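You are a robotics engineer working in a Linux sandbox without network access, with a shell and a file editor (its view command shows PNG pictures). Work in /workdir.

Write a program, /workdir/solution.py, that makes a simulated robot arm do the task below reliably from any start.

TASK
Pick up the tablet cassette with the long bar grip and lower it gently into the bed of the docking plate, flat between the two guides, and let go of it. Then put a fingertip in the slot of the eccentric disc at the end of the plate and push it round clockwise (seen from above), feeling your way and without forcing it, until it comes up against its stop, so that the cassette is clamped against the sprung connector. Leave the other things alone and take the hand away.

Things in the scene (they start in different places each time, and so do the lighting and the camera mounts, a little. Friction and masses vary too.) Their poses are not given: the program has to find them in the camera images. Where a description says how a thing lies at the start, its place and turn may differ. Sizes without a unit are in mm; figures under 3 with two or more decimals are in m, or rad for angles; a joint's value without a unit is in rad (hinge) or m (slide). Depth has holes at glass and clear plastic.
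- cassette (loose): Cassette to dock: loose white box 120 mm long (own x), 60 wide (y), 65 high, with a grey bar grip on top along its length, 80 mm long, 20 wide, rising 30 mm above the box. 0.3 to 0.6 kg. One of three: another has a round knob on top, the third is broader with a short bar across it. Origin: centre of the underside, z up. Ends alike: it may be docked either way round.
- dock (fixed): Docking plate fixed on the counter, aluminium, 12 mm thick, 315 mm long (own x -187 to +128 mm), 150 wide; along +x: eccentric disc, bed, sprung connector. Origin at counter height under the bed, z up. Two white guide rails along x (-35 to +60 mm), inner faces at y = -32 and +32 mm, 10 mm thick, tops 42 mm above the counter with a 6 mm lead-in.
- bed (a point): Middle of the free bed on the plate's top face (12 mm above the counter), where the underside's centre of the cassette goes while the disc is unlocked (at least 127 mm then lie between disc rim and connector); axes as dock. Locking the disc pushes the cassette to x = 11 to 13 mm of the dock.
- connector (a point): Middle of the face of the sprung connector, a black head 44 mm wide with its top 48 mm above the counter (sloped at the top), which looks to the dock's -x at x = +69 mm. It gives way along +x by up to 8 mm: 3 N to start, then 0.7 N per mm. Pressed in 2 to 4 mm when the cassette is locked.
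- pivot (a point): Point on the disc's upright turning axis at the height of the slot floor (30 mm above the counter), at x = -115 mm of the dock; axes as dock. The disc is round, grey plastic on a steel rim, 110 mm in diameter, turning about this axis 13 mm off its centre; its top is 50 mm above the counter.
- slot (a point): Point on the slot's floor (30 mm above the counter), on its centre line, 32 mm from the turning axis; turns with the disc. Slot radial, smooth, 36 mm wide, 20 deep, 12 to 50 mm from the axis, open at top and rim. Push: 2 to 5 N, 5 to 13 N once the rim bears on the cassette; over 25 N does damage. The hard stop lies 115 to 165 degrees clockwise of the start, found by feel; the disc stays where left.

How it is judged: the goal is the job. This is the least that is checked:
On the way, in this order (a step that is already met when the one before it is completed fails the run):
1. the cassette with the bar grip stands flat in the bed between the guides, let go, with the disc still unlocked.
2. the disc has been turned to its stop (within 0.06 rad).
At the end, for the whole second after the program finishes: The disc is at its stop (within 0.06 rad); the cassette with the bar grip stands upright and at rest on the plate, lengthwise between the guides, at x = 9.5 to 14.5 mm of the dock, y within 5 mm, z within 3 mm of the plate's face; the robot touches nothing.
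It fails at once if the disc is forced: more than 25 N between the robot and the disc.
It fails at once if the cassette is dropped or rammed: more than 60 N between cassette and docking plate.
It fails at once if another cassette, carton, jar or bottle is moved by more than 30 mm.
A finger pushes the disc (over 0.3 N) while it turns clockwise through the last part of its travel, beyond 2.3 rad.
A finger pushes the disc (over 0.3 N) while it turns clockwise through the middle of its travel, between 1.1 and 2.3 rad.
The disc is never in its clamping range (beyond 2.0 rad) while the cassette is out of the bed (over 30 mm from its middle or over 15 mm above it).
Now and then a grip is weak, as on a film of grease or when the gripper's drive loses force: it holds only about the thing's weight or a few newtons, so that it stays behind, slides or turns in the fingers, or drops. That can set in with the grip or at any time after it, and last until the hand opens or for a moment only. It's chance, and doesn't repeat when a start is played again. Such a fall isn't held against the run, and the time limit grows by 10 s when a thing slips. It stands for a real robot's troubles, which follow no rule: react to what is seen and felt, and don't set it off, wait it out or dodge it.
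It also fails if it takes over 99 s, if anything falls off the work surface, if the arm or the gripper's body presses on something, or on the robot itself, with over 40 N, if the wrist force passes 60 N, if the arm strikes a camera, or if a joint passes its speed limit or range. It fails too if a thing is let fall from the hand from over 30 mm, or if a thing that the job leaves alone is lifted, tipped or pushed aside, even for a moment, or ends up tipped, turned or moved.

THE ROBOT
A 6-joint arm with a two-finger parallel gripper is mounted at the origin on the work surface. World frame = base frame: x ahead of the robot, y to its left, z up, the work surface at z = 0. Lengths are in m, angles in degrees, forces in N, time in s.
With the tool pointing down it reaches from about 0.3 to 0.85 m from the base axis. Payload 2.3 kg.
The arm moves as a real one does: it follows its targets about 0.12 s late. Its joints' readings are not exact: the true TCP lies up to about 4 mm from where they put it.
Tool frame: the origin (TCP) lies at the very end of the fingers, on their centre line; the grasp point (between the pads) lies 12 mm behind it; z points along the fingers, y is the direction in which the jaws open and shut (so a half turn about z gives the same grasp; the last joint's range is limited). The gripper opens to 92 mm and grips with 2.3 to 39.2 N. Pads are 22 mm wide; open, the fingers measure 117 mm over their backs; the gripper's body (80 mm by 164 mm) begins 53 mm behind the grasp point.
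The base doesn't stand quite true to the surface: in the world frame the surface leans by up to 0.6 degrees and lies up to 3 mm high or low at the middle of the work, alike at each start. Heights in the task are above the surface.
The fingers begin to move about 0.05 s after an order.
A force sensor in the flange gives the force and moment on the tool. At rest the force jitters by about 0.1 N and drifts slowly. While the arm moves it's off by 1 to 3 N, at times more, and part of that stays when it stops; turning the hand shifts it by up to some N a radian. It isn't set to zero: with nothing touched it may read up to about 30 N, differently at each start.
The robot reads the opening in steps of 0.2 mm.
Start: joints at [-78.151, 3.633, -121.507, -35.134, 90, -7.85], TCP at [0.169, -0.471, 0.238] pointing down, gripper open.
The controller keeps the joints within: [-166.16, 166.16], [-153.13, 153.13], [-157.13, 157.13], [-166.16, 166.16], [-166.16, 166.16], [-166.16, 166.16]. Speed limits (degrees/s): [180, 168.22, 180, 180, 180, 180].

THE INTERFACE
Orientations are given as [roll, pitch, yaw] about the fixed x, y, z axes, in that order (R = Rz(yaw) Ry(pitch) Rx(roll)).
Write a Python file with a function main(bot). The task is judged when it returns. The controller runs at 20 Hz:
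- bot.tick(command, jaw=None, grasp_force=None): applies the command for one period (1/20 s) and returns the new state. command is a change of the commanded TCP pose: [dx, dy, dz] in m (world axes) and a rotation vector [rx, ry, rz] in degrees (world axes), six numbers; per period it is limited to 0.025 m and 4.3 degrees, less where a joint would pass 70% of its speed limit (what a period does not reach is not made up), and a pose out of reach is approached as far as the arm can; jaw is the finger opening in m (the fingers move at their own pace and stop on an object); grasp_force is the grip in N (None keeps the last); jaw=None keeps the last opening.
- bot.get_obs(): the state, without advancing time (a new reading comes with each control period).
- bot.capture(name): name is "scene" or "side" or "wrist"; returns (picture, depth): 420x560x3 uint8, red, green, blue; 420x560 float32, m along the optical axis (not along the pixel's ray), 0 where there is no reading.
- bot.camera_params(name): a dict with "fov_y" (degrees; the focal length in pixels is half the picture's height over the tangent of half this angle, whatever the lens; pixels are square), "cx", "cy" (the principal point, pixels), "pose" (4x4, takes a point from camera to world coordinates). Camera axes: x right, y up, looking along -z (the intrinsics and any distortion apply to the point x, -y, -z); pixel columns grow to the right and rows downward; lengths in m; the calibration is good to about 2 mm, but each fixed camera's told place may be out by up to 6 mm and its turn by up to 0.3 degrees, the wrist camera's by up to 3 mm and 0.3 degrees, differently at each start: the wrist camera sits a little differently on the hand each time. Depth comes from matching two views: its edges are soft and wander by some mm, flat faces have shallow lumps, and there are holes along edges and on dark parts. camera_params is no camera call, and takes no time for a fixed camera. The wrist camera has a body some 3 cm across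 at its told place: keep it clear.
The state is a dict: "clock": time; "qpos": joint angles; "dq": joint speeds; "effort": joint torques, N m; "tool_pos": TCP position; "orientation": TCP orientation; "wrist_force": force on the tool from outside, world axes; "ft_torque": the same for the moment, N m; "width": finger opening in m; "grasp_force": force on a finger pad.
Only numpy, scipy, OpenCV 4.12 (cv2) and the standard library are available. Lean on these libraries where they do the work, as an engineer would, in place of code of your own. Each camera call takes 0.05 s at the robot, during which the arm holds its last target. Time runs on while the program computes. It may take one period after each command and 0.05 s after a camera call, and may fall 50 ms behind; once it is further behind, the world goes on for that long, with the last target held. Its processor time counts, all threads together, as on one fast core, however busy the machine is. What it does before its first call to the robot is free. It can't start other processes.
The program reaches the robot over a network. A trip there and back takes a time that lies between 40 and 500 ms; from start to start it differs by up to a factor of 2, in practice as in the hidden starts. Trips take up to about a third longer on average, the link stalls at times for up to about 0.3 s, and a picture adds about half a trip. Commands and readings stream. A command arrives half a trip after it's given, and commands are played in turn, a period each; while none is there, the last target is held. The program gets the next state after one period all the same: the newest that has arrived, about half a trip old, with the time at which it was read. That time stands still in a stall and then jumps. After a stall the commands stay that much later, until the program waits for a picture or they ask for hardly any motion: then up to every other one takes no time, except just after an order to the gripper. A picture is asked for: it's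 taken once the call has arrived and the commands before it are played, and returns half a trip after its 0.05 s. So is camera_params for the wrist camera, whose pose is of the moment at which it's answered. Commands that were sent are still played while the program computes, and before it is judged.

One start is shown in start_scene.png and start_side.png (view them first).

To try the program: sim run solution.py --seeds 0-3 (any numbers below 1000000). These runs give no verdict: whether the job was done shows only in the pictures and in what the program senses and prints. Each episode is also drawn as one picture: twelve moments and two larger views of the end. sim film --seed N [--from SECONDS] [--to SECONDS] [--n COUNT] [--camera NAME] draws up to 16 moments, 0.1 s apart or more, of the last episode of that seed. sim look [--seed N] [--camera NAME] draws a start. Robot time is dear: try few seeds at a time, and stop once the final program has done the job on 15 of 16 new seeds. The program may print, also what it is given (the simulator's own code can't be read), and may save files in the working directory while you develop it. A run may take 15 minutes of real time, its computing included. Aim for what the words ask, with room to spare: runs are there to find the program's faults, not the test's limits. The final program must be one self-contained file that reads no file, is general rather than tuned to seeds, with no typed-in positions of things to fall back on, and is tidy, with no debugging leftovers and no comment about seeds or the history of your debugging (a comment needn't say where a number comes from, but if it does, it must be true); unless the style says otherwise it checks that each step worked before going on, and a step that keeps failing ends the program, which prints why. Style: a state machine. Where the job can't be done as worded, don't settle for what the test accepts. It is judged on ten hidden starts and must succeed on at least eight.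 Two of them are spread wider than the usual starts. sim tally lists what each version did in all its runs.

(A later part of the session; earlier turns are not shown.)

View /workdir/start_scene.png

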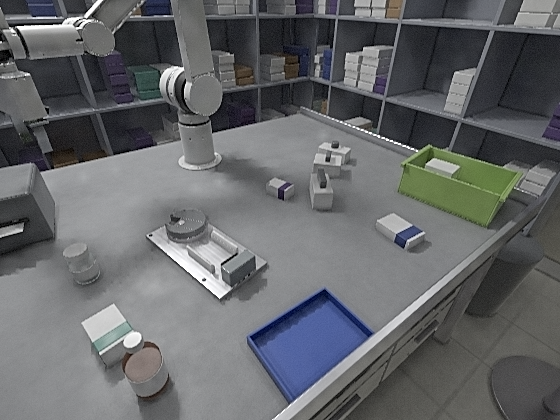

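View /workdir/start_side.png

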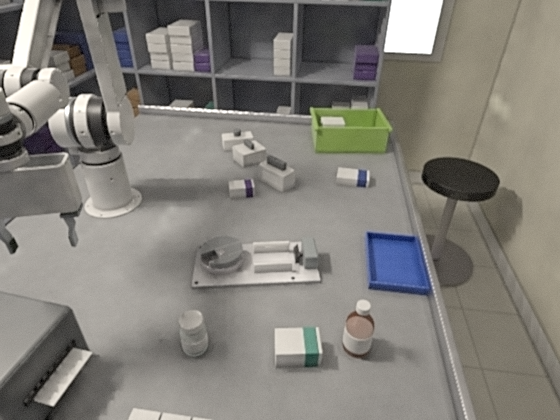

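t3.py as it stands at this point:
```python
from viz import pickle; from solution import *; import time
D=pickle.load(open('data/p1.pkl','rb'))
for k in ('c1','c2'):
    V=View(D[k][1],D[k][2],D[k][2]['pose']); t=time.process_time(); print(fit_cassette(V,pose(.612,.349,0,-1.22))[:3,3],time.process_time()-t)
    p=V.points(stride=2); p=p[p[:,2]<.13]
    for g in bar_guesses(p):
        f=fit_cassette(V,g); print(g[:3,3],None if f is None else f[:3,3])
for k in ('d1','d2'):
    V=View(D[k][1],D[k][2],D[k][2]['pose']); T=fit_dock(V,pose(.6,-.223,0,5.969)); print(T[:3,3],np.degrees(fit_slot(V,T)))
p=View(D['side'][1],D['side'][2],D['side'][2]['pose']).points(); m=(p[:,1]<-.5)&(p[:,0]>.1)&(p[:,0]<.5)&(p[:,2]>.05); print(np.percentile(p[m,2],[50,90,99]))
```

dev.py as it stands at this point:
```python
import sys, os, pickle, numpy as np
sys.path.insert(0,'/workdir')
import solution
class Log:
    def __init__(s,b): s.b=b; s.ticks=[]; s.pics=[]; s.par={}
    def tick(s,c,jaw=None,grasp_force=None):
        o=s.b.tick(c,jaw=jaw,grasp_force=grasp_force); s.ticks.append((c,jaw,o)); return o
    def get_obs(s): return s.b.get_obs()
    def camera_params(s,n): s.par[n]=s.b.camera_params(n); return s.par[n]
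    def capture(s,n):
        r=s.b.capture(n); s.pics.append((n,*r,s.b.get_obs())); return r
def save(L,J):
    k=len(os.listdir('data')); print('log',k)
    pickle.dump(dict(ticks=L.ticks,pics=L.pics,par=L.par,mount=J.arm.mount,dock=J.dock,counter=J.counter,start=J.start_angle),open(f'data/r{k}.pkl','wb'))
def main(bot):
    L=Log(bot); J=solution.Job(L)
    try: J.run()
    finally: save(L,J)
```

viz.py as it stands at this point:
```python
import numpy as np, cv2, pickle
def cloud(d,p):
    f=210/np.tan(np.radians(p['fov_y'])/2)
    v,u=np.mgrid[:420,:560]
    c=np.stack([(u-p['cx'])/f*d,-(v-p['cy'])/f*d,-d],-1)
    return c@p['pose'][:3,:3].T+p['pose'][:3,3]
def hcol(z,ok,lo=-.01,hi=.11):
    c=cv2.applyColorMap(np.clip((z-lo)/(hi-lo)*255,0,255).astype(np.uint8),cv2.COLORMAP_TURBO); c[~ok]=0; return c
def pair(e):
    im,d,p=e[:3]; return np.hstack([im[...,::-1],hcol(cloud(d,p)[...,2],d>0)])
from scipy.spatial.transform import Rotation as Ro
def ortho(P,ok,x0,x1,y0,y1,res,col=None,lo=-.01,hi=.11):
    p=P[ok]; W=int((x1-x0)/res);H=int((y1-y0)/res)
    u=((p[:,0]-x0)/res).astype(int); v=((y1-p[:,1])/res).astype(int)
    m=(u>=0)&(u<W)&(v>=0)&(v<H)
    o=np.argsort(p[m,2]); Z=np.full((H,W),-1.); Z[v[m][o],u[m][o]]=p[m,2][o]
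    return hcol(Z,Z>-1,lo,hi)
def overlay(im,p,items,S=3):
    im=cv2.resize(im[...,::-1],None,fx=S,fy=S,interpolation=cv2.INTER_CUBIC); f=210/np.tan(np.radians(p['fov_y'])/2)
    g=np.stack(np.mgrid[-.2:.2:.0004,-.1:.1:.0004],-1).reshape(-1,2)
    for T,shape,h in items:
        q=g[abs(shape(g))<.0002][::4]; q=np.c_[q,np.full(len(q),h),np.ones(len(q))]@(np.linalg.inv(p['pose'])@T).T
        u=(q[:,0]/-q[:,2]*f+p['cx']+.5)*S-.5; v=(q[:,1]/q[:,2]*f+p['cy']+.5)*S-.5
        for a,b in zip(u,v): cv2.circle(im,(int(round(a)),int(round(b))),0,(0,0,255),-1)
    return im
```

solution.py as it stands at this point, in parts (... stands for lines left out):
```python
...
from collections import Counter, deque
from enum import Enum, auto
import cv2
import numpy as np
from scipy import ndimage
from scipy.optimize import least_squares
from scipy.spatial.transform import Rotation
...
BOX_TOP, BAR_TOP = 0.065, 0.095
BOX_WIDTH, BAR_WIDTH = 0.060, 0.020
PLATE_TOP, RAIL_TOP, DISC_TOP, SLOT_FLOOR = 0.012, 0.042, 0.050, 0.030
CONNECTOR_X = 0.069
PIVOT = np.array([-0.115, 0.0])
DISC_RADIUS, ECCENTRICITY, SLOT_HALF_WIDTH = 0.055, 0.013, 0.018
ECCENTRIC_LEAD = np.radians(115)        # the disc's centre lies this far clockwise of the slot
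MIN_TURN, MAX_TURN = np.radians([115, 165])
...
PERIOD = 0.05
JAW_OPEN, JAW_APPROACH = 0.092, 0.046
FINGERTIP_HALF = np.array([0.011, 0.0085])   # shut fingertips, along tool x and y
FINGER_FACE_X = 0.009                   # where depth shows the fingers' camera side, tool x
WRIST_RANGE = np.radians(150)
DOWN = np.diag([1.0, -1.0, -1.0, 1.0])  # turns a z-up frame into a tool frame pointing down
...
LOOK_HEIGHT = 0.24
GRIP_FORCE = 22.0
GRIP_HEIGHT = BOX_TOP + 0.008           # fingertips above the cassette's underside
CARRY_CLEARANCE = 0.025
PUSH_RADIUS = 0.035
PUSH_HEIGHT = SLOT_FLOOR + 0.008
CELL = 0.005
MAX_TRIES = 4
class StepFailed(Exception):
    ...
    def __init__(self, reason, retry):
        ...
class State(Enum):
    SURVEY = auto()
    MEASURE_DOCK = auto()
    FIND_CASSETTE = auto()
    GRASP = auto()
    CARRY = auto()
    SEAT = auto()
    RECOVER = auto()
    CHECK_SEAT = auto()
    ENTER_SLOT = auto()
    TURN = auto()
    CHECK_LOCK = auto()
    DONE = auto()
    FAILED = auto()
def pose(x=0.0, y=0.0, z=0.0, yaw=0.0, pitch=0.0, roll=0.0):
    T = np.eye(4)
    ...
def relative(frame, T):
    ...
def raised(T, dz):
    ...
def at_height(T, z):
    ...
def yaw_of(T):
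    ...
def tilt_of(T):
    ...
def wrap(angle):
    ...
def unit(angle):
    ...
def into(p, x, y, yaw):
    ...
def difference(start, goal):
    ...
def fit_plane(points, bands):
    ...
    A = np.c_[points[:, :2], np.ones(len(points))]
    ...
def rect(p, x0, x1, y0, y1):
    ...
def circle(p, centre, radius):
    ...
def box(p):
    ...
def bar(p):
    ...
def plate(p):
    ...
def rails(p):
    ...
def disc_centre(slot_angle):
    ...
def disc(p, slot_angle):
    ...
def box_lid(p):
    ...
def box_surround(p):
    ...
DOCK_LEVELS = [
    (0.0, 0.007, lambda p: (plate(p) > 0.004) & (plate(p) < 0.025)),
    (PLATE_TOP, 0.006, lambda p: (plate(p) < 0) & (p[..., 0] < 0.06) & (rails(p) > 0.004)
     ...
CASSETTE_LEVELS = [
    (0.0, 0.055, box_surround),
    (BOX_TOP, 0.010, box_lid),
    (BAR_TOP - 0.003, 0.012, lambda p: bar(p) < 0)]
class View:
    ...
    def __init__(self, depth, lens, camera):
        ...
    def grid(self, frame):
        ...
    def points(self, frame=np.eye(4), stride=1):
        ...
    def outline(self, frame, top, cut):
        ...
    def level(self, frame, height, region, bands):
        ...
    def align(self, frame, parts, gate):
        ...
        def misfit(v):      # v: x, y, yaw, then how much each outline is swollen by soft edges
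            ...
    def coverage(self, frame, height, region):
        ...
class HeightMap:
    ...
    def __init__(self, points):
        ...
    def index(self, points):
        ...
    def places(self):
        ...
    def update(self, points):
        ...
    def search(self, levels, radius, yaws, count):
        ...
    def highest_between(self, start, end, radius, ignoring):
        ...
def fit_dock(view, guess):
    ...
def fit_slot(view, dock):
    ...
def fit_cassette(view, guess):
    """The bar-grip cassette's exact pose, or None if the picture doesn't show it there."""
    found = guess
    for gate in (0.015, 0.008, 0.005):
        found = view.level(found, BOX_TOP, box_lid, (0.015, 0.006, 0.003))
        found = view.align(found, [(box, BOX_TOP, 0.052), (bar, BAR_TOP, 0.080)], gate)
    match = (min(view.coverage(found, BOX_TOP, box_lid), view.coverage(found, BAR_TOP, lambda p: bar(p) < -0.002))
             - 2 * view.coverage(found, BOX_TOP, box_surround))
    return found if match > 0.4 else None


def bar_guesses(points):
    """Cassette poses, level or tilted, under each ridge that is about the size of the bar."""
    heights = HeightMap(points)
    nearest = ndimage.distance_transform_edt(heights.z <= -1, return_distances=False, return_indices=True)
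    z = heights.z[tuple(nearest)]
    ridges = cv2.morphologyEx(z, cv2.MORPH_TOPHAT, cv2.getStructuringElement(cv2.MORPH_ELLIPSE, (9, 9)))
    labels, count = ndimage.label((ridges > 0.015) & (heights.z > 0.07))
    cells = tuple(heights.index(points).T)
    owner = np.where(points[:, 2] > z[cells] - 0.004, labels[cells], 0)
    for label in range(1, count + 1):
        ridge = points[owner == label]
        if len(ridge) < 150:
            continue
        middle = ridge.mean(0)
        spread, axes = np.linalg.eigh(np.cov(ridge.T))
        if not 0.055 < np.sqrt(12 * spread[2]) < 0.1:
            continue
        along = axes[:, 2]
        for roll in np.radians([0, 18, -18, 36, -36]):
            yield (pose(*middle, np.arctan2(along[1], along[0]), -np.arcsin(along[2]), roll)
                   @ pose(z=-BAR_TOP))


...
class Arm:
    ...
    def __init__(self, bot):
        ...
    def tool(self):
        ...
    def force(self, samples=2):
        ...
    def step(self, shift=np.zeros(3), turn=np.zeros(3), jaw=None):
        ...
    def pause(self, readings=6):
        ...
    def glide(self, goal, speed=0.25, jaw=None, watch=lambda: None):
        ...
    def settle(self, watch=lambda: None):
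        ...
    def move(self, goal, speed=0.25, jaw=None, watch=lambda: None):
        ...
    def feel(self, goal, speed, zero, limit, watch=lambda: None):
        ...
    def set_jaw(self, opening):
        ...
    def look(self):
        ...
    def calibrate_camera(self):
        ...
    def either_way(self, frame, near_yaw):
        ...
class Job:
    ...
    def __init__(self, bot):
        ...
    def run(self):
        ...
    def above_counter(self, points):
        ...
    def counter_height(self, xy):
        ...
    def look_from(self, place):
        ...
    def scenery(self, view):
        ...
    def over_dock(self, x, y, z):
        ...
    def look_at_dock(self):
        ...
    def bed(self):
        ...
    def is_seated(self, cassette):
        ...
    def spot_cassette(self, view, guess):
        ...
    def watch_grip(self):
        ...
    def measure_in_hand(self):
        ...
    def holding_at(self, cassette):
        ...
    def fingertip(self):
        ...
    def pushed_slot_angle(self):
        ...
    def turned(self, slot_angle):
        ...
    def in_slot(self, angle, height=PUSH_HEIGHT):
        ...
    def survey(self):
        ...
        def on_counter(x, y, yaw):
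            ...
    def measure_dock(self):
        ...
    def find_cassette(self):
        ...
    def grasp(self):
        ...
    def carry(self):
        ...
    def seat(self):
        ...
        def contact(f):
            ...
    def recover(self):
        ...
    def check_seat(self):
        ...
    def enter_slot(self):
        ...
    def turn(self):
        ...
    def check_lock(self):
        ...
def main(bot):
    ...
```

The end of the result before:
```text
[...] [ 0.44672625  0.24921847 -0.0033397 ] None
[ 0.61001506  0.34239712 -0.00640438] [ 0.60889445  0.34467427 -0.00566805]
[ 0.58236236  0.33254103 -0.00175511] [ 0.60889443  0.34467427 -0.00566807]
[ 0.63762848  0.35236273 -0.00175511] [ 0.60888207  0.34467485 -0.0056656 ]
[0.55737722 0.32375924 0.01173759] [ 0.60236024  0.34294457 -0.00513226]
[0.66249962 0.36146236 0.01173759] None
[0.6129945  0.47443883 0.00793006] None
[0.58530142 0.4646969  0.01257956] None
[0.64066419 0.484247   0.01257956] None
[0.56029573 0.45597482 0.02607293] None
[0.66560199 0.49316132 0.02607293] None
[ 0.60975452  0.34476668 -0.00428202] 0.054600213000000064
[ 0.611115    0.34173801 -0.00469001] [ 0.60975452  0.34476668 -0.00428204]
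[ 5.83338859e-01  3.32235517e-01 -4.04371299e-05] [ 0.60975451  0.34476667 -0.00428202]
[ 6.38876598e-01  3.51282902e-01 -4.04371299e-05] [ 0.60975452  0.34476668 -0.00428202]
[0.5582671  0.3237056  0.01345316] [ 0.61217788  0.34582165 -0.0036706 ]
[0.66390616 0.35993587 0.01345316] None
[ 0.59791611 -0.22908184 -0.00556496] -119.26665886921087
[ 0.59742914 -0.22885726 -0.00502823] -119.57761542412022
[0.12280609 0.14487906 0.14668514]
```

```bash
cd /workdir; python3 - <<'E'
s=open('solution.py').read()
old=s[s.index("    found = guess\n    for gate in (0.015"):s.index("def bar_guesses")]
new='''    found = guess
    for gate in (0.015, 0.010, 0.008, 0.008, 0.008):
        last, found = found, view.level(found, BOX_TOP, box_lid, (0.015, 0.006, 0.003))
        found = view.align(found, [(box, BOX_TOP, 0.052), (bar, BAR_TOP, 0.080)], gate)
        shift, turn = difference(last, found)
        if gate < 0.015 and np.linalg.norm(shift) < 0.0007 and np.linalg.norm(turn) < 0.01:
            break
    else:
        return None
    lid = view.coverage(found, BOX_TOP, box_lid)
    grip = view.coverage(found, BAR_TOP, lambda p: bar(p) < -0.002)
    spill = view.coverage(found, BOX_TOP, box_surround)
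    print("   cov", lid, grip, spill)
    return found if min(lid, grip) - 2 * spill > 0.4 else None


'''
open('solution.py','w').write(s.replace(old,new))
E
python3 t3.py; sim run dev.py --seeds 1 > o.txt; grep -v '^ *T ' o.txt; grep '^ *T ' o.txt | awk 'NR%5==0'; grep '^ *T ' o.txt | tail -15
```

```text
   cov 0.9722222222222222 1.0 0.0
[ 0.60889448  0.34467428 -0.00566805] 0.05786278700000003
   cov 0.6296296296296297 0.0 0.3612565445026178
[ 0.49977297  0.23177876 -0.02148208] None
   cov 0.4722222222222222 0.0 0.17277486910994763
[ 0.52770761  0.22275272 -0.01683271] None
[ 0.4718687   0.24089824 -0.01683271] None
   cov 0.4537037037037037 0.0 0.17539267015706805
[ 0.55293817  0.21470365 -0.0033397 ] None
   cov 0.48148148148148145 0.0 0.2198952879581152
[ 0.44672625  0.24921847 -0.0033397 ] None
   cov 0.9722222222222222 1.0 0.0
[ 0.61001506  0.34239712 -0.00640438] [ 0.60889443  0.3446743  -0.00566807]
   cov 0.9722222222222222 1.0 0.0
[ 0.58236236  0.33254103 -0.00175511] [ 0.60889443  0.34467427 -0.00566807]
   cov 0.9722222222222222 1.0 0.0
[ 0.63762848  0.35236273 -0.00175511] [ 0.60888207  0.34467485 -0.0056656 ]
   cov 0.39814814814814814 0.11842105263157894 0.07068062827225131
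[0.55737722 0.32375924 0.01173759] None
[0.66249962 0.36146236 0.01173759] None
[0.6129945  0.47443883 0.00793006] None
[0.58530142 0.4646969  0.01257956] None
[0.64066419 0.484247   0.01257956] None
[0.56029573 0.45597482 0.02607293] None
[0.66560199 0.49316132 0.02607293] None
   cov 0.9537037037037037 1.0 0.0
[ 0.60976353  0.34476806 -0.00428433] 0.04130650700000027
   cov 0.9537037037037037 1.0 0.0
[ 0.611115    0.34173801 -0.00469001] [ 0.60975178  0.34476711 -0.00428236]
   cov 0.9537037037037037 1.0 0.0
[ 5.83338859e-01  3.32235517e-01 -4.04371299e-05] [ 0.60975451  0.34476667 -0.00428202]
   cov 0.9537037037037037 1.0 0.0
[ 6.38876598e-01  3.51282902e-01 -4.04371299e-05] [ 0.60975452  0.34476668 -0.00428202]
   cov 0.3888888888888889 0.25 0.08638743455497382
[0.5582671  0.3237056  0.01345316] None
   cov 0.30092592592592593 0.25 0.17277486910994763
[0.66390616 0.35993587 0.01345316] None
[ 0.59791611 -0.22908184 -0.00556496] -119.26665886921087
[ 0.59742914 -0.22885726 -0.00502823] -119.57761542412022
[0.12280609 0.14487906 0.14668514]
seed 1: ran (53.47 s, 1.28 s of it while the program computed)
  peaks (forces smoothed over 0.04 s; joint_speed as a share of its limit): {'wrist_N': 19.14, 'joint_speed': 0.31}
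  printed:
      0.0 s  SURVEY
    cal 0.009265809 -0.0009820666
       0.7313935 [ 0.605 -0.119  0.279] [[0.705, 0.475, 0.071, 0.628], [0.32, 0.475, -0.484, 1.676], [0.253, 0.77, 0.471, 0.0]]
      0.2 s  MEASURE_DOCK
       dock [ 0.60238632 -0.12242034 -0.00209444] [  15.36286383 -118.63880709]
      3.7 s  FIND_CASSETTE
       cov 0.9583333333333334 1.0 0.0
       seat? [-74.5 225.5  -1.1] [25.94572343  0.25621952]
      5.4 s  GRASP
       cov 0.9351851851851852 1.0 0.0
      8.6 s  CARRY
       carry 0.20409591659119927
       cov 0.625 0.8421052631578947 0.0
       hand [ 0.1  0.3 70.2] [-0.24288143  0.07656809 -0.01671786] 0.019844
     12.3 s  SEAT
       cov 0.625 0.8421052631578947 0.0
       hand [-0.1  0.4 70.3] [-0.32366261  0.11755784 -0.14672259] 0.019844
       cov 0.6296296296296297 0.8421052631578947 0.0
       hand [-0.5  0.2 70.3] [-0.16696283  0.18071458 -0.21921993] 0.019844
       touch [-1.9010915  -0.42152605  7.01560162] 0.0001255915434181902
       seat? [ 1.1 -0.9 12.1] [-0.07368413  0.36342594]
     21.7 s  CHECK_SEAT
       cov 0.9814814814814815 1.0 0.0
       seat? [ 1.8 -0.3 11.6] [-0.01799861  0.27036646]
       slot -119.47742919037876
     23.7 s  ENTER_SLOT
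     31.6 s  TURN
    H 48.1917 142.95217067380625 [-15.6  -1.3   6.6]
    H 48.2417 142.9611929715722 [-16.3  -1.3   7. ]
    H 48.2833 142.97121248789335 [-16.6  -1.5   6.9]
    H 48.3417 142.97590647800013 [-17.1  -1.5   7.7]
    H 48.3917 142.98730847262087 [-17.6  -0.7   7.5]
    H 48.4417 142.9849752539031 [-17.7  -1.1   8. ]
    H 48.4917 142.98628040587786 [-17.7  -0.7   7.8]
    H 48.5417 142.98537185918192 [-17.8  -0.9   8.1]
    H 48.5917 142.98514674293747 [-17.3  -0.9   8.2]
    H 48.6417 142.98447860935286 [-17.2  -1.5   7.5]
     49.7 s  CHECK_LOCK
       cov 0.9768518518518519 1.0 0.0
       seat? [12.3 -1.6 11.6] [-0.31890492  0.26349361]
       end [139.81160373 142.98447861 101.54958918]
    Done: the cassette is docked and the disc is at its stop.
    log 2
seed 1 drawn, picture: /workdir/pics/film_3_1.png
1 run
    T 31.7917 [ 4.11 -7.69  0.06  0.32  0.19]
    T 32.0417 [ 8.21 -3.85  0.12  0.07 -0.03]
    T 32.2917 [12.3   0.84  1.17  0.5  -0.35]
    T 32.5417 [ 1.639e+01  4.340e+00  3.260e+00 -1.540e+00  1.000e-02]
    T 32.7917 [20.48  9.2   3.18 -0.9   0.33]
    T 33.0417 [24.58 13.5   2.86 -1.01  0.12]
    T 33.2917 [28.67 17.36  3.12 -0.78  0.34]
    T 33.5417 [32.76 21.11  2.51 -1.03 -0.07]
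    T 33.7917 [36.85 24.95  3.04 -1.02 -0.26]
    T 34.0417 [40.95 28.63  3.53 -0.64 -0.28]
    T 34.2917 [45.04 32.2   3.05 -0.69  0.19]
    T 34.5417 [49.13 35.69  2.86 -0.8   0.09]
    T 34.7917 [53.22 39.1   2.86 -0.73 -0.15]
    T 35.0417 [57.32 42.45  3.15 -0.78 -0.07]
    T 35.2917 [61.41 45.73  2.53 -0.69 -0.11]
    T 35.5417 [65.5  48.95  2.93 -0.59 -0.07]
    T 35.7917 [69.59 52.17  3.38 -0.67 -0.31]
    T 36.0417 [73.69 55.6   3.25 -0.68  0.39]
    T 36.2917 [77.78 58.99  3.   -1.01  0.29]
    T 36.5417 [81.87 62.4   4.71 -1.44 -0.56]
    T 36.7917 [85.96 67.64  6.35 -1.98 -0.79]
    T 37.0417 [ 9.006e+01  7.310e+01  6.360e+00 -1.970e+00  6.000e-02]
    T 37.2917 [94.15 78.64  5.79 -2.13  0.23]
    T 37.5417 [98.24 84.01  5.3  -2.19 -0.26]
    T 37.7917 [102.33  87.76   8.54  -3.45  -0.5 ]
    T 38.0417 [106.43  92.41   8.22  -3.07  -0.18]
    T 38.2917 [110.52  97.08   8.08  -3.78  -1.02]
    T 38.5417 [114.61 101.5    8.11  -3.8   -0.48]
    T 38.7917 [ 1.1748e+02  1.0586e+02  8.2400e+00 -3.3100e+00 -3.0000e-02]
    T 39.0417 [118.5  108.42   7.58  -3.59  -0.12]
    T 39.2917 [119.52 109.44   7.62  -2.98  -0.42]
    T 39.5417 [120.55 110.49   7.72  -3.07  -0.13]
    T 39.7917 [ 1.2157e+02  1.1154e+02  7.4100e+00 -3.0700e+00  5.0000e-02]
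    T 40.0417 [122.59 112.58   7.87  -3.16   0.14]
    T 40.2917 [123.62 113.61   7.65  -2.89   0.21]
    T 40.5417 [ 1.2464e+02  1.1463e+02  7.3600e+00 -2.6600e+00  4.0000e-02]
    T 40.7917 [125.66 115.64   7.27  -2.97   0.28]
    T 41.0417 [126.68 116.65   7.03  -2.8    0.5 ]
    T 41.2917 [127.71 117.64   7.07  -2.92   0.27]
    T 41.5417 [128.73 118.63   7.4   -2.58   0.84]
    T 41.7917 [129.75 119.61   7.45  -2.66   0.84]
    T 42.0417 [130.78 120.58   6.85  -2.28   0.71]
    T 42.2917 [131.8  121.54   7.25  -2.44   0.61]
    T 42.5417 [132.82 122.5    6.92  -2.34   0.55]
    T 42.7917 [133.85 123.45   6.95  -2.35   0.26]
    T 43.0333 [134.87 124.36   7.2   -2.34   0.19]
    T 43.2917 [ 1.3589e+02  1.2532e+02  6.9900e+00 -2.1900e+00  1.1000e-01]
    T 43.5417 [ 1.3692e+02  1.2626e+02  6.7500e+00 -2.2100e+00  9.0000e-02]
    T 43.7917 [137.94 127.17   6.57  -2.61  -0.21]
    T 44.0417 [138.96 128.09   6.58  -2.2    0.31]
    T 44.2917 [ 1.3999e+02  1.2901e+02  6.6200e+00 -2.4600e+00  5.0000e-02]
    T 44.5417 [ 1.4101e+02  1.2991e+02  6.4000e+00 -2.5000e+00  3.0000e-02]
    T 44.7917 [142.03 130.81   6.37  -2.78  -0.5 ]
    T 45.0417 [143.05 131.7    6.28  -2.87  -0.25]
    T 45.2833 [144.08 132.57   6.42  -2.32   0.15]
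    T 45.5417 [ 1.4510e+02  1.3349e+02  5.8200e+00 -2.6400e+00  5.0000e-02]
    T 45.7917 [146.12 134.54   5.56  -2.72  -0.36]
    T 46.0417 [ 1.4715e+02  1.3574e+02  4.9400e+00 -2.1600e+00 -4.0000e-02]
    T 46.2917 [148.17 138.12   4.93  -1.67  -0.98]
    T 46.5417 [149.19 139.5    4.87  -1.44  -0.83]
    T 46.7917 [150.22 140.53   4.6   -1.67  -1.07]
    T 47.0417 [151.24 141.45   4.57  -1.73  -0.91]
    T 47.2917 [152.26 142.36   4.53  -1.86  -0.41]
    T 47.5417 [153.29 142.77   8.25  -1.11   2.49]
    T 47.7917 [154.31 142.86  11.36   0.18   4.64]
    T 48.0417 [155.33 142.92  13.66   0.66   5.67]
    T 47.4417 [152.88 142.71   6.39  -1.53   0.42]
    T 47.4917 [153.08 142.74   7.38  -1.31   1.69]
    T 47.5417 [153.29 142.77   8.25  -1.11   2.49]
    T 47.5917 [153.49 142.79   9.08  -0.9    3.03]
    T 47.6333 [153.7  142.81   9.79  -0.63   3.47]
    T 47.6917 [153.9  142.83  10.51  -0.35   3.87]
    T 47.7417 [154.1  142.84  11.    -0.19   4.24]
    T 47.7917 [154.31 142.86  11.36   0.18   4.64]
    T 47.8417 [154.51 142.87  11.82   0.31   4.94]
    T 47.8917 [154.72 142.88  12.32   0.31   5.34]
    T 47.9417 [154.92 142.9   12.8    0.35   5.63]
    T 47.9917 [155.13 142.9   13.32   0.31   5.49]
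    T 48.0417 [155.33 142.92  13.66   0.66   5.67]
    T 48.0917 [155.54 142.93  14.1    0.77   6.11]
    T 48.1417 [155.74 142.94  14.84   0.65   6.14]
```

View /workdir/pics/film_3_1.png

```bash
cd /workdir; python3 -c "
from viz import *
np.set_printoptions(suppress=True,linewidth=200,precision=2)
D=pickle.load(open('data/r2.pkl','rb'))
for c,j,o in D['ticks'][::3]:
  if 6.5<o['clock']<22.5: print(o['clock'],o['tool_pos']*1e3,o['wrist_force'],o['ft_torque'],round(o['width']*1e3,1),round(o['grasp_force'],1))
W=[p for p in D['pics'] if p[0]=='wrist']
cv2.imwrite('m.png',np.vstack([np.hstack([p[1][...,::-1] for p in W[1:5]]),np.hstack([p[1][...,::-1] for p in W[5:9]])]))
"
```

View /workdir/m.png

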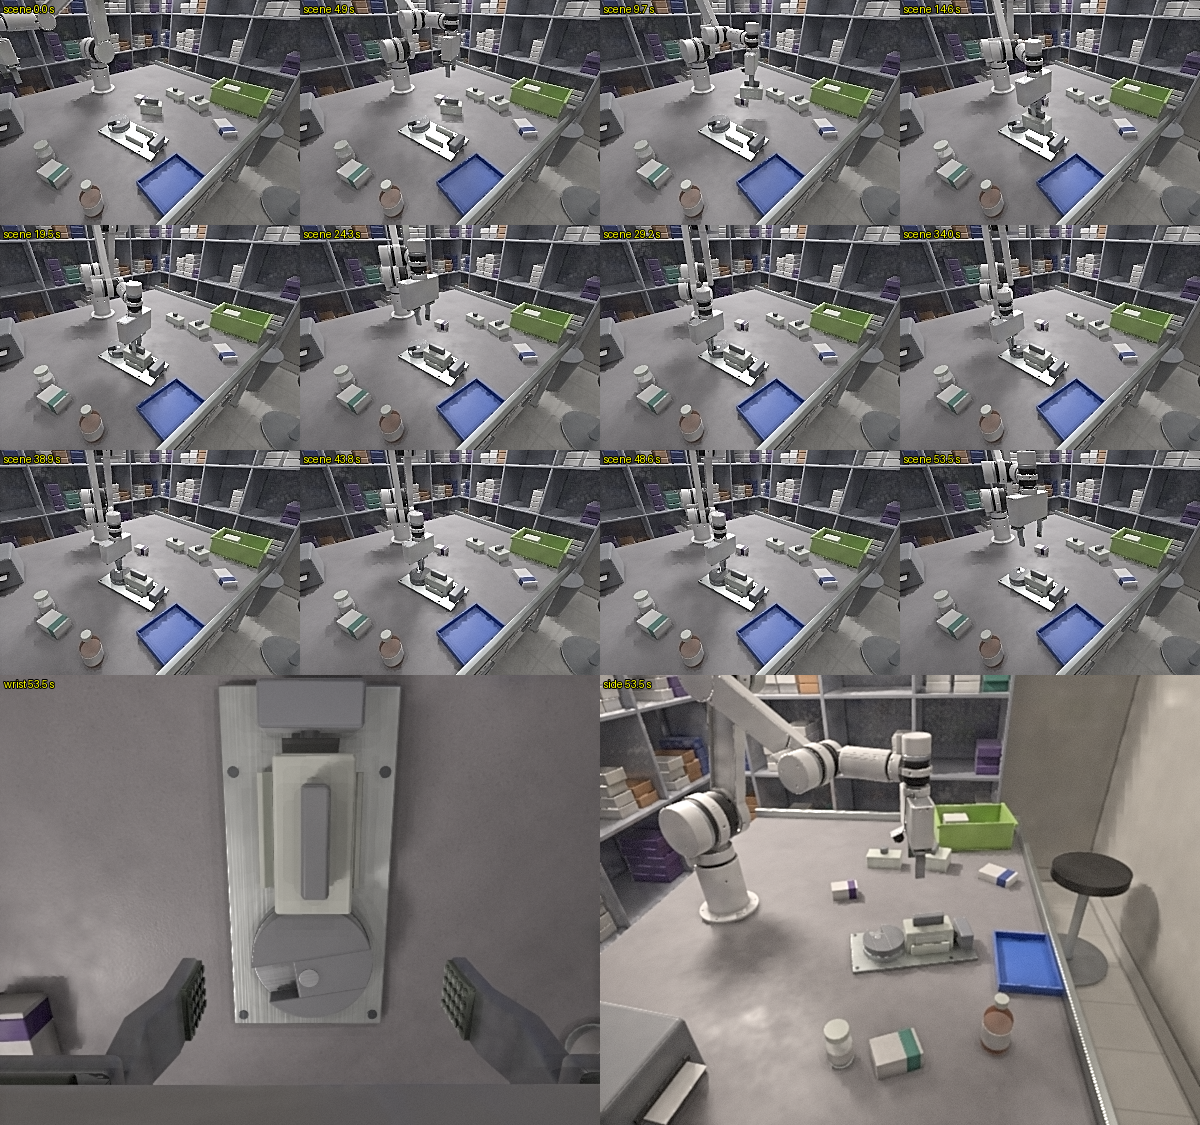

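```text
6.5417 [469.71  74.38 118.35] [ 1.28 -0.82 -5.  ] [-0.02  0.06 -0.02] 91.8 0.0
6.6917 [470.74  74.65 120.98] [ 1.37 -0.95 -4.4 ] [-0.02  0.06 -0.03] 91.8 0.0
7.0833 [470.58  74.76 119.89] [ 1.62 -1.18 -4.34] [-0.02  0.06 -0.03] 91.8 0.0
7.2333 [471.67  74.82 119.49] [ 1.28 -1.66 -4.84] [-0.03  0.07 -0.03] 82.8 0.0
7.3833 [472.66  74.92 108.72] [ 0.78 -1.66 -4.15] [-0.02  0.06 -0.03] 63.6 0.0
7.5333 [469.57  74.75  94.3 ] [ 1.03 -1.34 -5.62] [-0.02  0.07 -0.03] 47.7 0.0
7.6833 [471.08  74.69  91.93] [ 1.53 -1.95 -4.1 ] [-0.02  0.05 -0.03] 46.1 0.0
7.8333 [471.12  74.72  87.14] [ 0.87 -1.   -4.08] [-0.02  0.06 -0.03] 46.1 0.0
7.9833 [470.53  74.78  80.94] [ 1.48 -1.7  -3.99] [-0.01  0.06 -0.03] 45.9 0.0
8.1333 [470.51  74.77  75.58] [ 1.61 -0.94 -4.44] [-0.02  0.06 -0.03] 45.9 0.0
8.2833 [470.5   74.76  70.35] [ 0.78 -0.98 -4.32] [-0.01  0.06 -0.03] 45.8 0.0
8.4333 [469.87  74.75  67.36] [ 1.36 -0.89 -4.86] [-0.02  0.07 -0.03] 30.8 0.0
8.5833 [470.08  74.72  67.88] [ 0.9  -1.01 -8.36] [-0.01  0.09 -0.02] 19.8 22.0
8.7333 [470.1   74.72  68.01] [ 1.34 -1.16 -8.24] [-0.01  0.06 -0.03] 19.8 22.0
8.8833 [470.19  74.72  68.62] [ 1.06 -1.33 -8.06] [-0.02  0.04 -0.03] 19.8 22.0
9.025 [468.98  74.71  72.7 ] [ 1.41 -1.79 -9.53] [-0.03  0.07 -0.03] 19.8 22.0
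9.1833 [469.26  74.71  86.77] [ 1.83 -1.04 -8.62] [-0.02  0.06 -0.03] 19.8 22.0
9.3333 [469.48  74.72 106.  ] [ 1.28 -1.39 -8.58] [-0.02  0.06 -0.03] 19.8 22.0
9.4833 [469.55  74.72 129.83] [ 1.33 -0.87 -9.17] [-0.02  0.07 -0.03] 19.8 22.0
9.6333 [469.74  74.72 156.9 ] [ 0.79 -1.46 -8.87] [-0.03  0.07 -0.03] 19.8 22.0
9.7833 [469.91  74.72 185.07] [ 1.32 -2.09 -7.85] [-0.03  0.08 -0.03] 19.8 22.0
9.9333 [470.03  74.72 212.28] [ 1.88 -0.96 -8.92] [-0.02  0.08 -0.03] 19.8 22.0
10.0833 [470.11  74.73 236.56] [ 2.72 -1.41 -8.28] [-0.02  0.08 -0.03] 19.8 22.0
10.2333 [470.17  74.72 256.2 ] [ 1.36 -1.53 -7.39] [-0.03  0.08 -0.03] 19.8 22.0
10.3833 [470.23  74.73 269.8 ] [ 1.75 -1.43 -8.07] [-0.02  0.07 -0.03] 19.8 22.0
10.5333 [470.43  74.73 275.71] [ 1.76 -1.11 -8.62] [-0.02  0.06 -0.02] 19.8 22.0
10.6833 [470.07  74.76 275.62] [ 1.26 -1.26 -8.61] [-0.02  0.07 -0.02] 19.8 22.0
11.075 [470.37  74.79 275.65] [ 1.71 -1.18 -8.6 ] [-0.02  0.06 -0.03] 19.8 22.0
11.225 [470.38  74.79 275.48] [ 1.46 -1.25 -8.59] [-0.03  0.07 -0.03] 19.8 22.0
11.375 [470.88  74.21 274.37] [ 1.87 -0.28 -8.2 ] [ 0.06  0.11 -0.03] 19.8 22.0
11.5167 [477.72  63.82 274.31] [ 1.13 -1.12 -8.57] [ 0.07  0.13 -0.02] 19.8 22.0
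11.675 [495.86  37.6  274.85] [ 0.81 -1.85 -9.01] [ 0.03  0.11 -0.03] 19.8 22.0
11.825 [518.97   3.54 274.78] [ 2.17 -0.72 -7.93] [ 0.02  0.09 -0.03] 19.8 22.0
11.975 [544.82 -34.8  274.67] [ 2.7  -4.28 -7.61] [-0.01  0.06 -0.04] 19.8 22.0
12.125 [569.44 -71.64 274.22] [ 3.95 -2.4  -9.32] [-0.05  0.04 -0.04] 19.8 22.0
12.275 [ 589.32 -101.38  273.83] [ 3.35 -2.53 -8.72] [-0.07  0.01 -0.05] 19.8 22.0
12.425 [ 601.3  -119.36  273.54] [ 3.35 -3.82 -7.43] [-0.09 -0.02 -0.04] 19.8 22.0
12.575 [ 603.46 -122.9   273.43] [ 3.31 -2.28 -7.24] [ 0.03 -0.   -0.04] 19.8 22.0
12.725 [ 603.45 -122.9   270.35] [ 2.7  -3.32 -6.88] [ 0.01  0.05 -0.04] 19.8 22.0
12.875 [ 603.12 -122.79  256.43] [ 3.66 -3.08 -7.98] [-0.01  0.06 -0.06] 19.8 22.0
13.025 [ 602.81 -122.54  236.74] [ 2.34 -2.78 -7.22] [ 0.    0.06 -0.05] 19.8 22.0
13.175 [ 602.72 -122.49  214.99] [ 3.11 -2.05 -7.33] [ 0.    0.06 -0.05] 19.8 22.0
13.325 [ 602.48 -122.42  191.92] [ 3.93 -2.32 -8.56] [ 0.01  0.05 -0.05] 19.8 22.0
13.475 [ 602.22 -122.33  170.29] [ 2.53 -3.49 -7.92] [-0.    0.05 -0.04] 19.8 22.0
13.625 [ 602.01 -122.26  152.64] [ 3.72 -3.12 -8.39] [ 0.01  0.06 -0.05] 19.8 22.0
13.7667 [ 602.31 -122.36  142.11] [ 3.89 -2.94 -8.77] [-0.01  0.06 -0.05] 19.8 22.0
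13.925 [ 602.88 -122.3   138.32] [ 3.02 -2.51 -8.86] [-0.    0.06 -0.04] 19.8 22.0
14.0667 [ 603.23 -122.33  138.63] [ 2.96 -2.96 -8.01] [ 0.    0.06 -0.04] 19.8 22.0
14.475 [ 603.26 -122.33  138.65] [ 3.08 -2.66 -8.54] [ 0.    0.07 -0.04] 19.8 22.0
14.625 [ 604.21 -122.64  136.82] [ 3.52 -2.48 -7.31] [-0.    0.03 -0.05] 19.8 22.0
14.7667 [ 602.11 -121.78  125.68] [ 3.38 -2.81 -9.18] [ 0.    0.08 -0.05] 19.8 22.0
14.925 [ 601.86 -121.63  123.93] [ 3.07 -3.18 -7.99] [-0.    0.04 -0.04] 19.8 22.0
15.075 [ 602.22 -121.72  125.32] [ 3.32 -2.89 -8.28] [-0.    0.06 -0.06] 19.8 22.0
15.225 [ 602.53 -121.8   125.75] [ 3.1  -3.2  -8.41] [ 0.    0.06 -0.05] 19.8 22.0
15.375 [ 603.25 -122.11  125.95] [ 3.29 -3.59 -8.38] [ 0.    0.06 -0.05] 19.8 22.0
15.525 [ 603.49 -122.47  123.56] [ 2.89 -2.95 -8.31] [ 0.    0.07 -0.05] 19.8 22.0
15.675 [ 603.48 -122.59  121.04] [ 2.79 -3.16 -8.12] [-0.01  0.06 -0.05] 19.8 22.0
15.825 [ 603.06 -122.48  118.56] [ 2.94 -2.55 -8.61] [-0.    0.06 -0.05] 19.8 22.0
15.975 [ 603.02 -122.49  116.4 ] [ 2.89 -3.14 -8.03] [-0.    0.05 -0.04] 19.8 22.0
16.125 [ 603.   -122.5   114.23] [ 2.66 -3.3  -8.07] [ 0.    0.05 -0.06] 19.8 22.0
16.275 [ 602.99 -122.52  112.09] [ 3.08 -2.81 -7.91] [ 0.    0.06 -0.05] 19.8 22.0
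16.425 [ 603.01 -122.55  109.99] [ 3.29 -3.56 -8.02] [-0.    0.05 -0.06] 19.8 22.0
16.575 [ 603.04 -122.57  107.88] [ 3.36 -2.89 -8.  ] [ 0.    0.05 -0.05] 19.8 22.0
16.725 [ 603.07 -122.6   105.78] [ 2.66 -2.73 -7.7 ] [-0.01  0.06 -0.05] 19.8 22.0
16.875 [ 603.1  -122.63  103.68] [ 2.89 -3.09 -8.08] [-0.    0.05 -0.05] 19.8 22.0
17.025 [ 603.13 -122.66  101.58] [ 2.73 -3.13 -7.84] [-0.01  0.05 -0.05] 19.8 22.0
17.175 [ 603.16 -122.69   99.48] [ 3.25 -2.58 -8.14] [-0.    0.05 -0.05] 19.8 22.0
17.325 [ 603.19 -122.72   97.38] [ 2.95 -3.   -8.4 ] [-0.01  0.06 -0.04] 19.8 22.0
17.475 [ 603.22 -122.75   95.28] [ 3.31 -2.77 -7.81] [-0.01  0.06 -0.05] 19.8 22.0
17.625 [ 603.25 -122.78   93.18] [ 2.9  -2.74 -7.83] [ 0.    0.06 -0.05] 19.8 22.0
17.775 [ 603.29 -122.8    91.08] [ 3.01 -2.72 -7.92] [-0.01  0.05 -0.04] 19.8 22.0
17.925 [ 603.33 -122.81   88.98] [ 3.16 -2.78 -7.79] [ 0.    0.05 -0.04] 19.8 22.0
18.075 [ 603.36 -122.85   86.88] [ 3.31 -2.47 -7.41] [ 0.    0.05 -0.05] 19.8 22.0
18.225 [ 603.29 -122.84   84.88] [ 3.01 -3.44 -7.65] [-0.    0.05 -0.05] 19.8 22.0
18.375 [ 603.32 -122.86   84.43] [ 3.35 -3.49 -7.4 ] [-0.    0.05 -0.06] 19.8 22.0
18.525 [ 603.47 -122.91   84.5 ] [ 3.09 -3.17 -7.45] [-0.    0.05 -0.05] 19.8 22.0
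18.675 [ 603.46 -122.9    84.09] [ 3.19 -3.5  -8.19] [ 0.    0.05 -0.06] 19.8 22.0
18.825 [ 603.46 -122.9    83.73] [ 3.51 -3.51 -7.71] [-0.01  0.05 -0.05] 19.8 22.0
18.975 [ 603.33 -122.86   83.32] [ 3.23 -3.61 -7.82] [-0.    0.05 -0.06] 19.8 22.0
19.125 [ 603.35 -122.87   83.04] [ 2.79 -3.93 -8.24] [-0.    0.05 -0.06] 19.8 22.0
19.275 [ 603.39 -122.88   82.76] [ 3.41 -3.77 -8.07] [-0.    0.05 -0.06] 19.8 22.0
19.425 [ 603.42 -122.89   82.49] [ 3.56 -3.58 -7.85] [ 0.    0.05 -0.06] 19.8 22.0
19.5667 [ 603.45 -122.9    82.23] [ 3.41 -3.72 -7.8 ] [-0.    0.05 -0.06] 19.8 22.0
19.725 [ 603.32 -122.86   81.8 ] [ 2.96 -3.38 -8.13] [-0.    0.06 -0.06] 19.8 22.0
19.875 [ 603.34 -122.86   81.52] [ 3.5  -3.52 -8.  ] [-0.    0.06 -0.07] 19.8 22.0
20.025 [ 603.37 -122.87   81.25] [ 3.13 -3.42 -8.34] [-0.    0.05 -0.06] 19.8 22.0
20.175 [ 603.4  -122.88   80.98] [ 2.83 -3.34 -7.89] [-0.    0.06 -0.06] 19.8 22.0
20.325 [ 603.43 -122.92   80.7 ] [ 3.07 -3.43 -8.02] [ 0.    0.06 -0.06] 19.8 22.0
20.475 [ 603.39 -122.91   80.38] [ 3.18 -3.29 -8.4 ] [-0.    0.06 -0.06] 19.8 22.0
20.625 [ 603.53 -122.95   80.33] [ 2.55 -3.77 -5.97] [ 0.1   0.23 -0.05] 19.8 22.0
20.775 [ 603.7  -123.01   80.31] [ 1.73 -3.51 -2.64] [ 0.17  0.42 -0.04] 19.8 22.0
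21.175 [ 603.88 -123.07   80.29] [ 1.07 -3.19  1.06] [ 0.27  0.66 -0.03] 19.8 22.0
21.325 [ 603.8  -123.05   80.07] [ 3.33 -3.69 -4.3 ] [-0.01  0.05 -0.05] 23.5 0.0
21.475 [ 603.61 -122.99   79.51] [ 3.26 -3.2  -4.33] [-0.    0.05 -0.05] 41.3 0.0
21.625 [ 603.61 -122.98   79.49] [ 3.04 -3.62 -4.77] [-0.    0.05 -0.06] 45.8 0.0
21.775 [ 603.61 -122.98   79.49] [ 3.13 -3.67 -4.71] [-0.    0.05 -0.06] 45.9 0.0
21.925 [ 602.66 -122.68   79.34] [ 2.86 -3.94 -5.5 ] [-0.01  0.05 -0.06] 45.9 0.0
22.075 [ 600.63 -122.02   91.51] [ 4.07 -2.99 -5.74] [ 0.01  0.07 -0.05] 45.9 0.0
22.225 [ 601.91 -122.43  121.53] [ 4.45 -3.35 -5.24] [-0.01  0.06 -0.05] 45.9 0.0
22.375 [ 603.17 -122.84  152.5 ] [ 2.93 -3.98 -4.7 ] [ 0.    0.07 -0.05] 45.9 0.0
```

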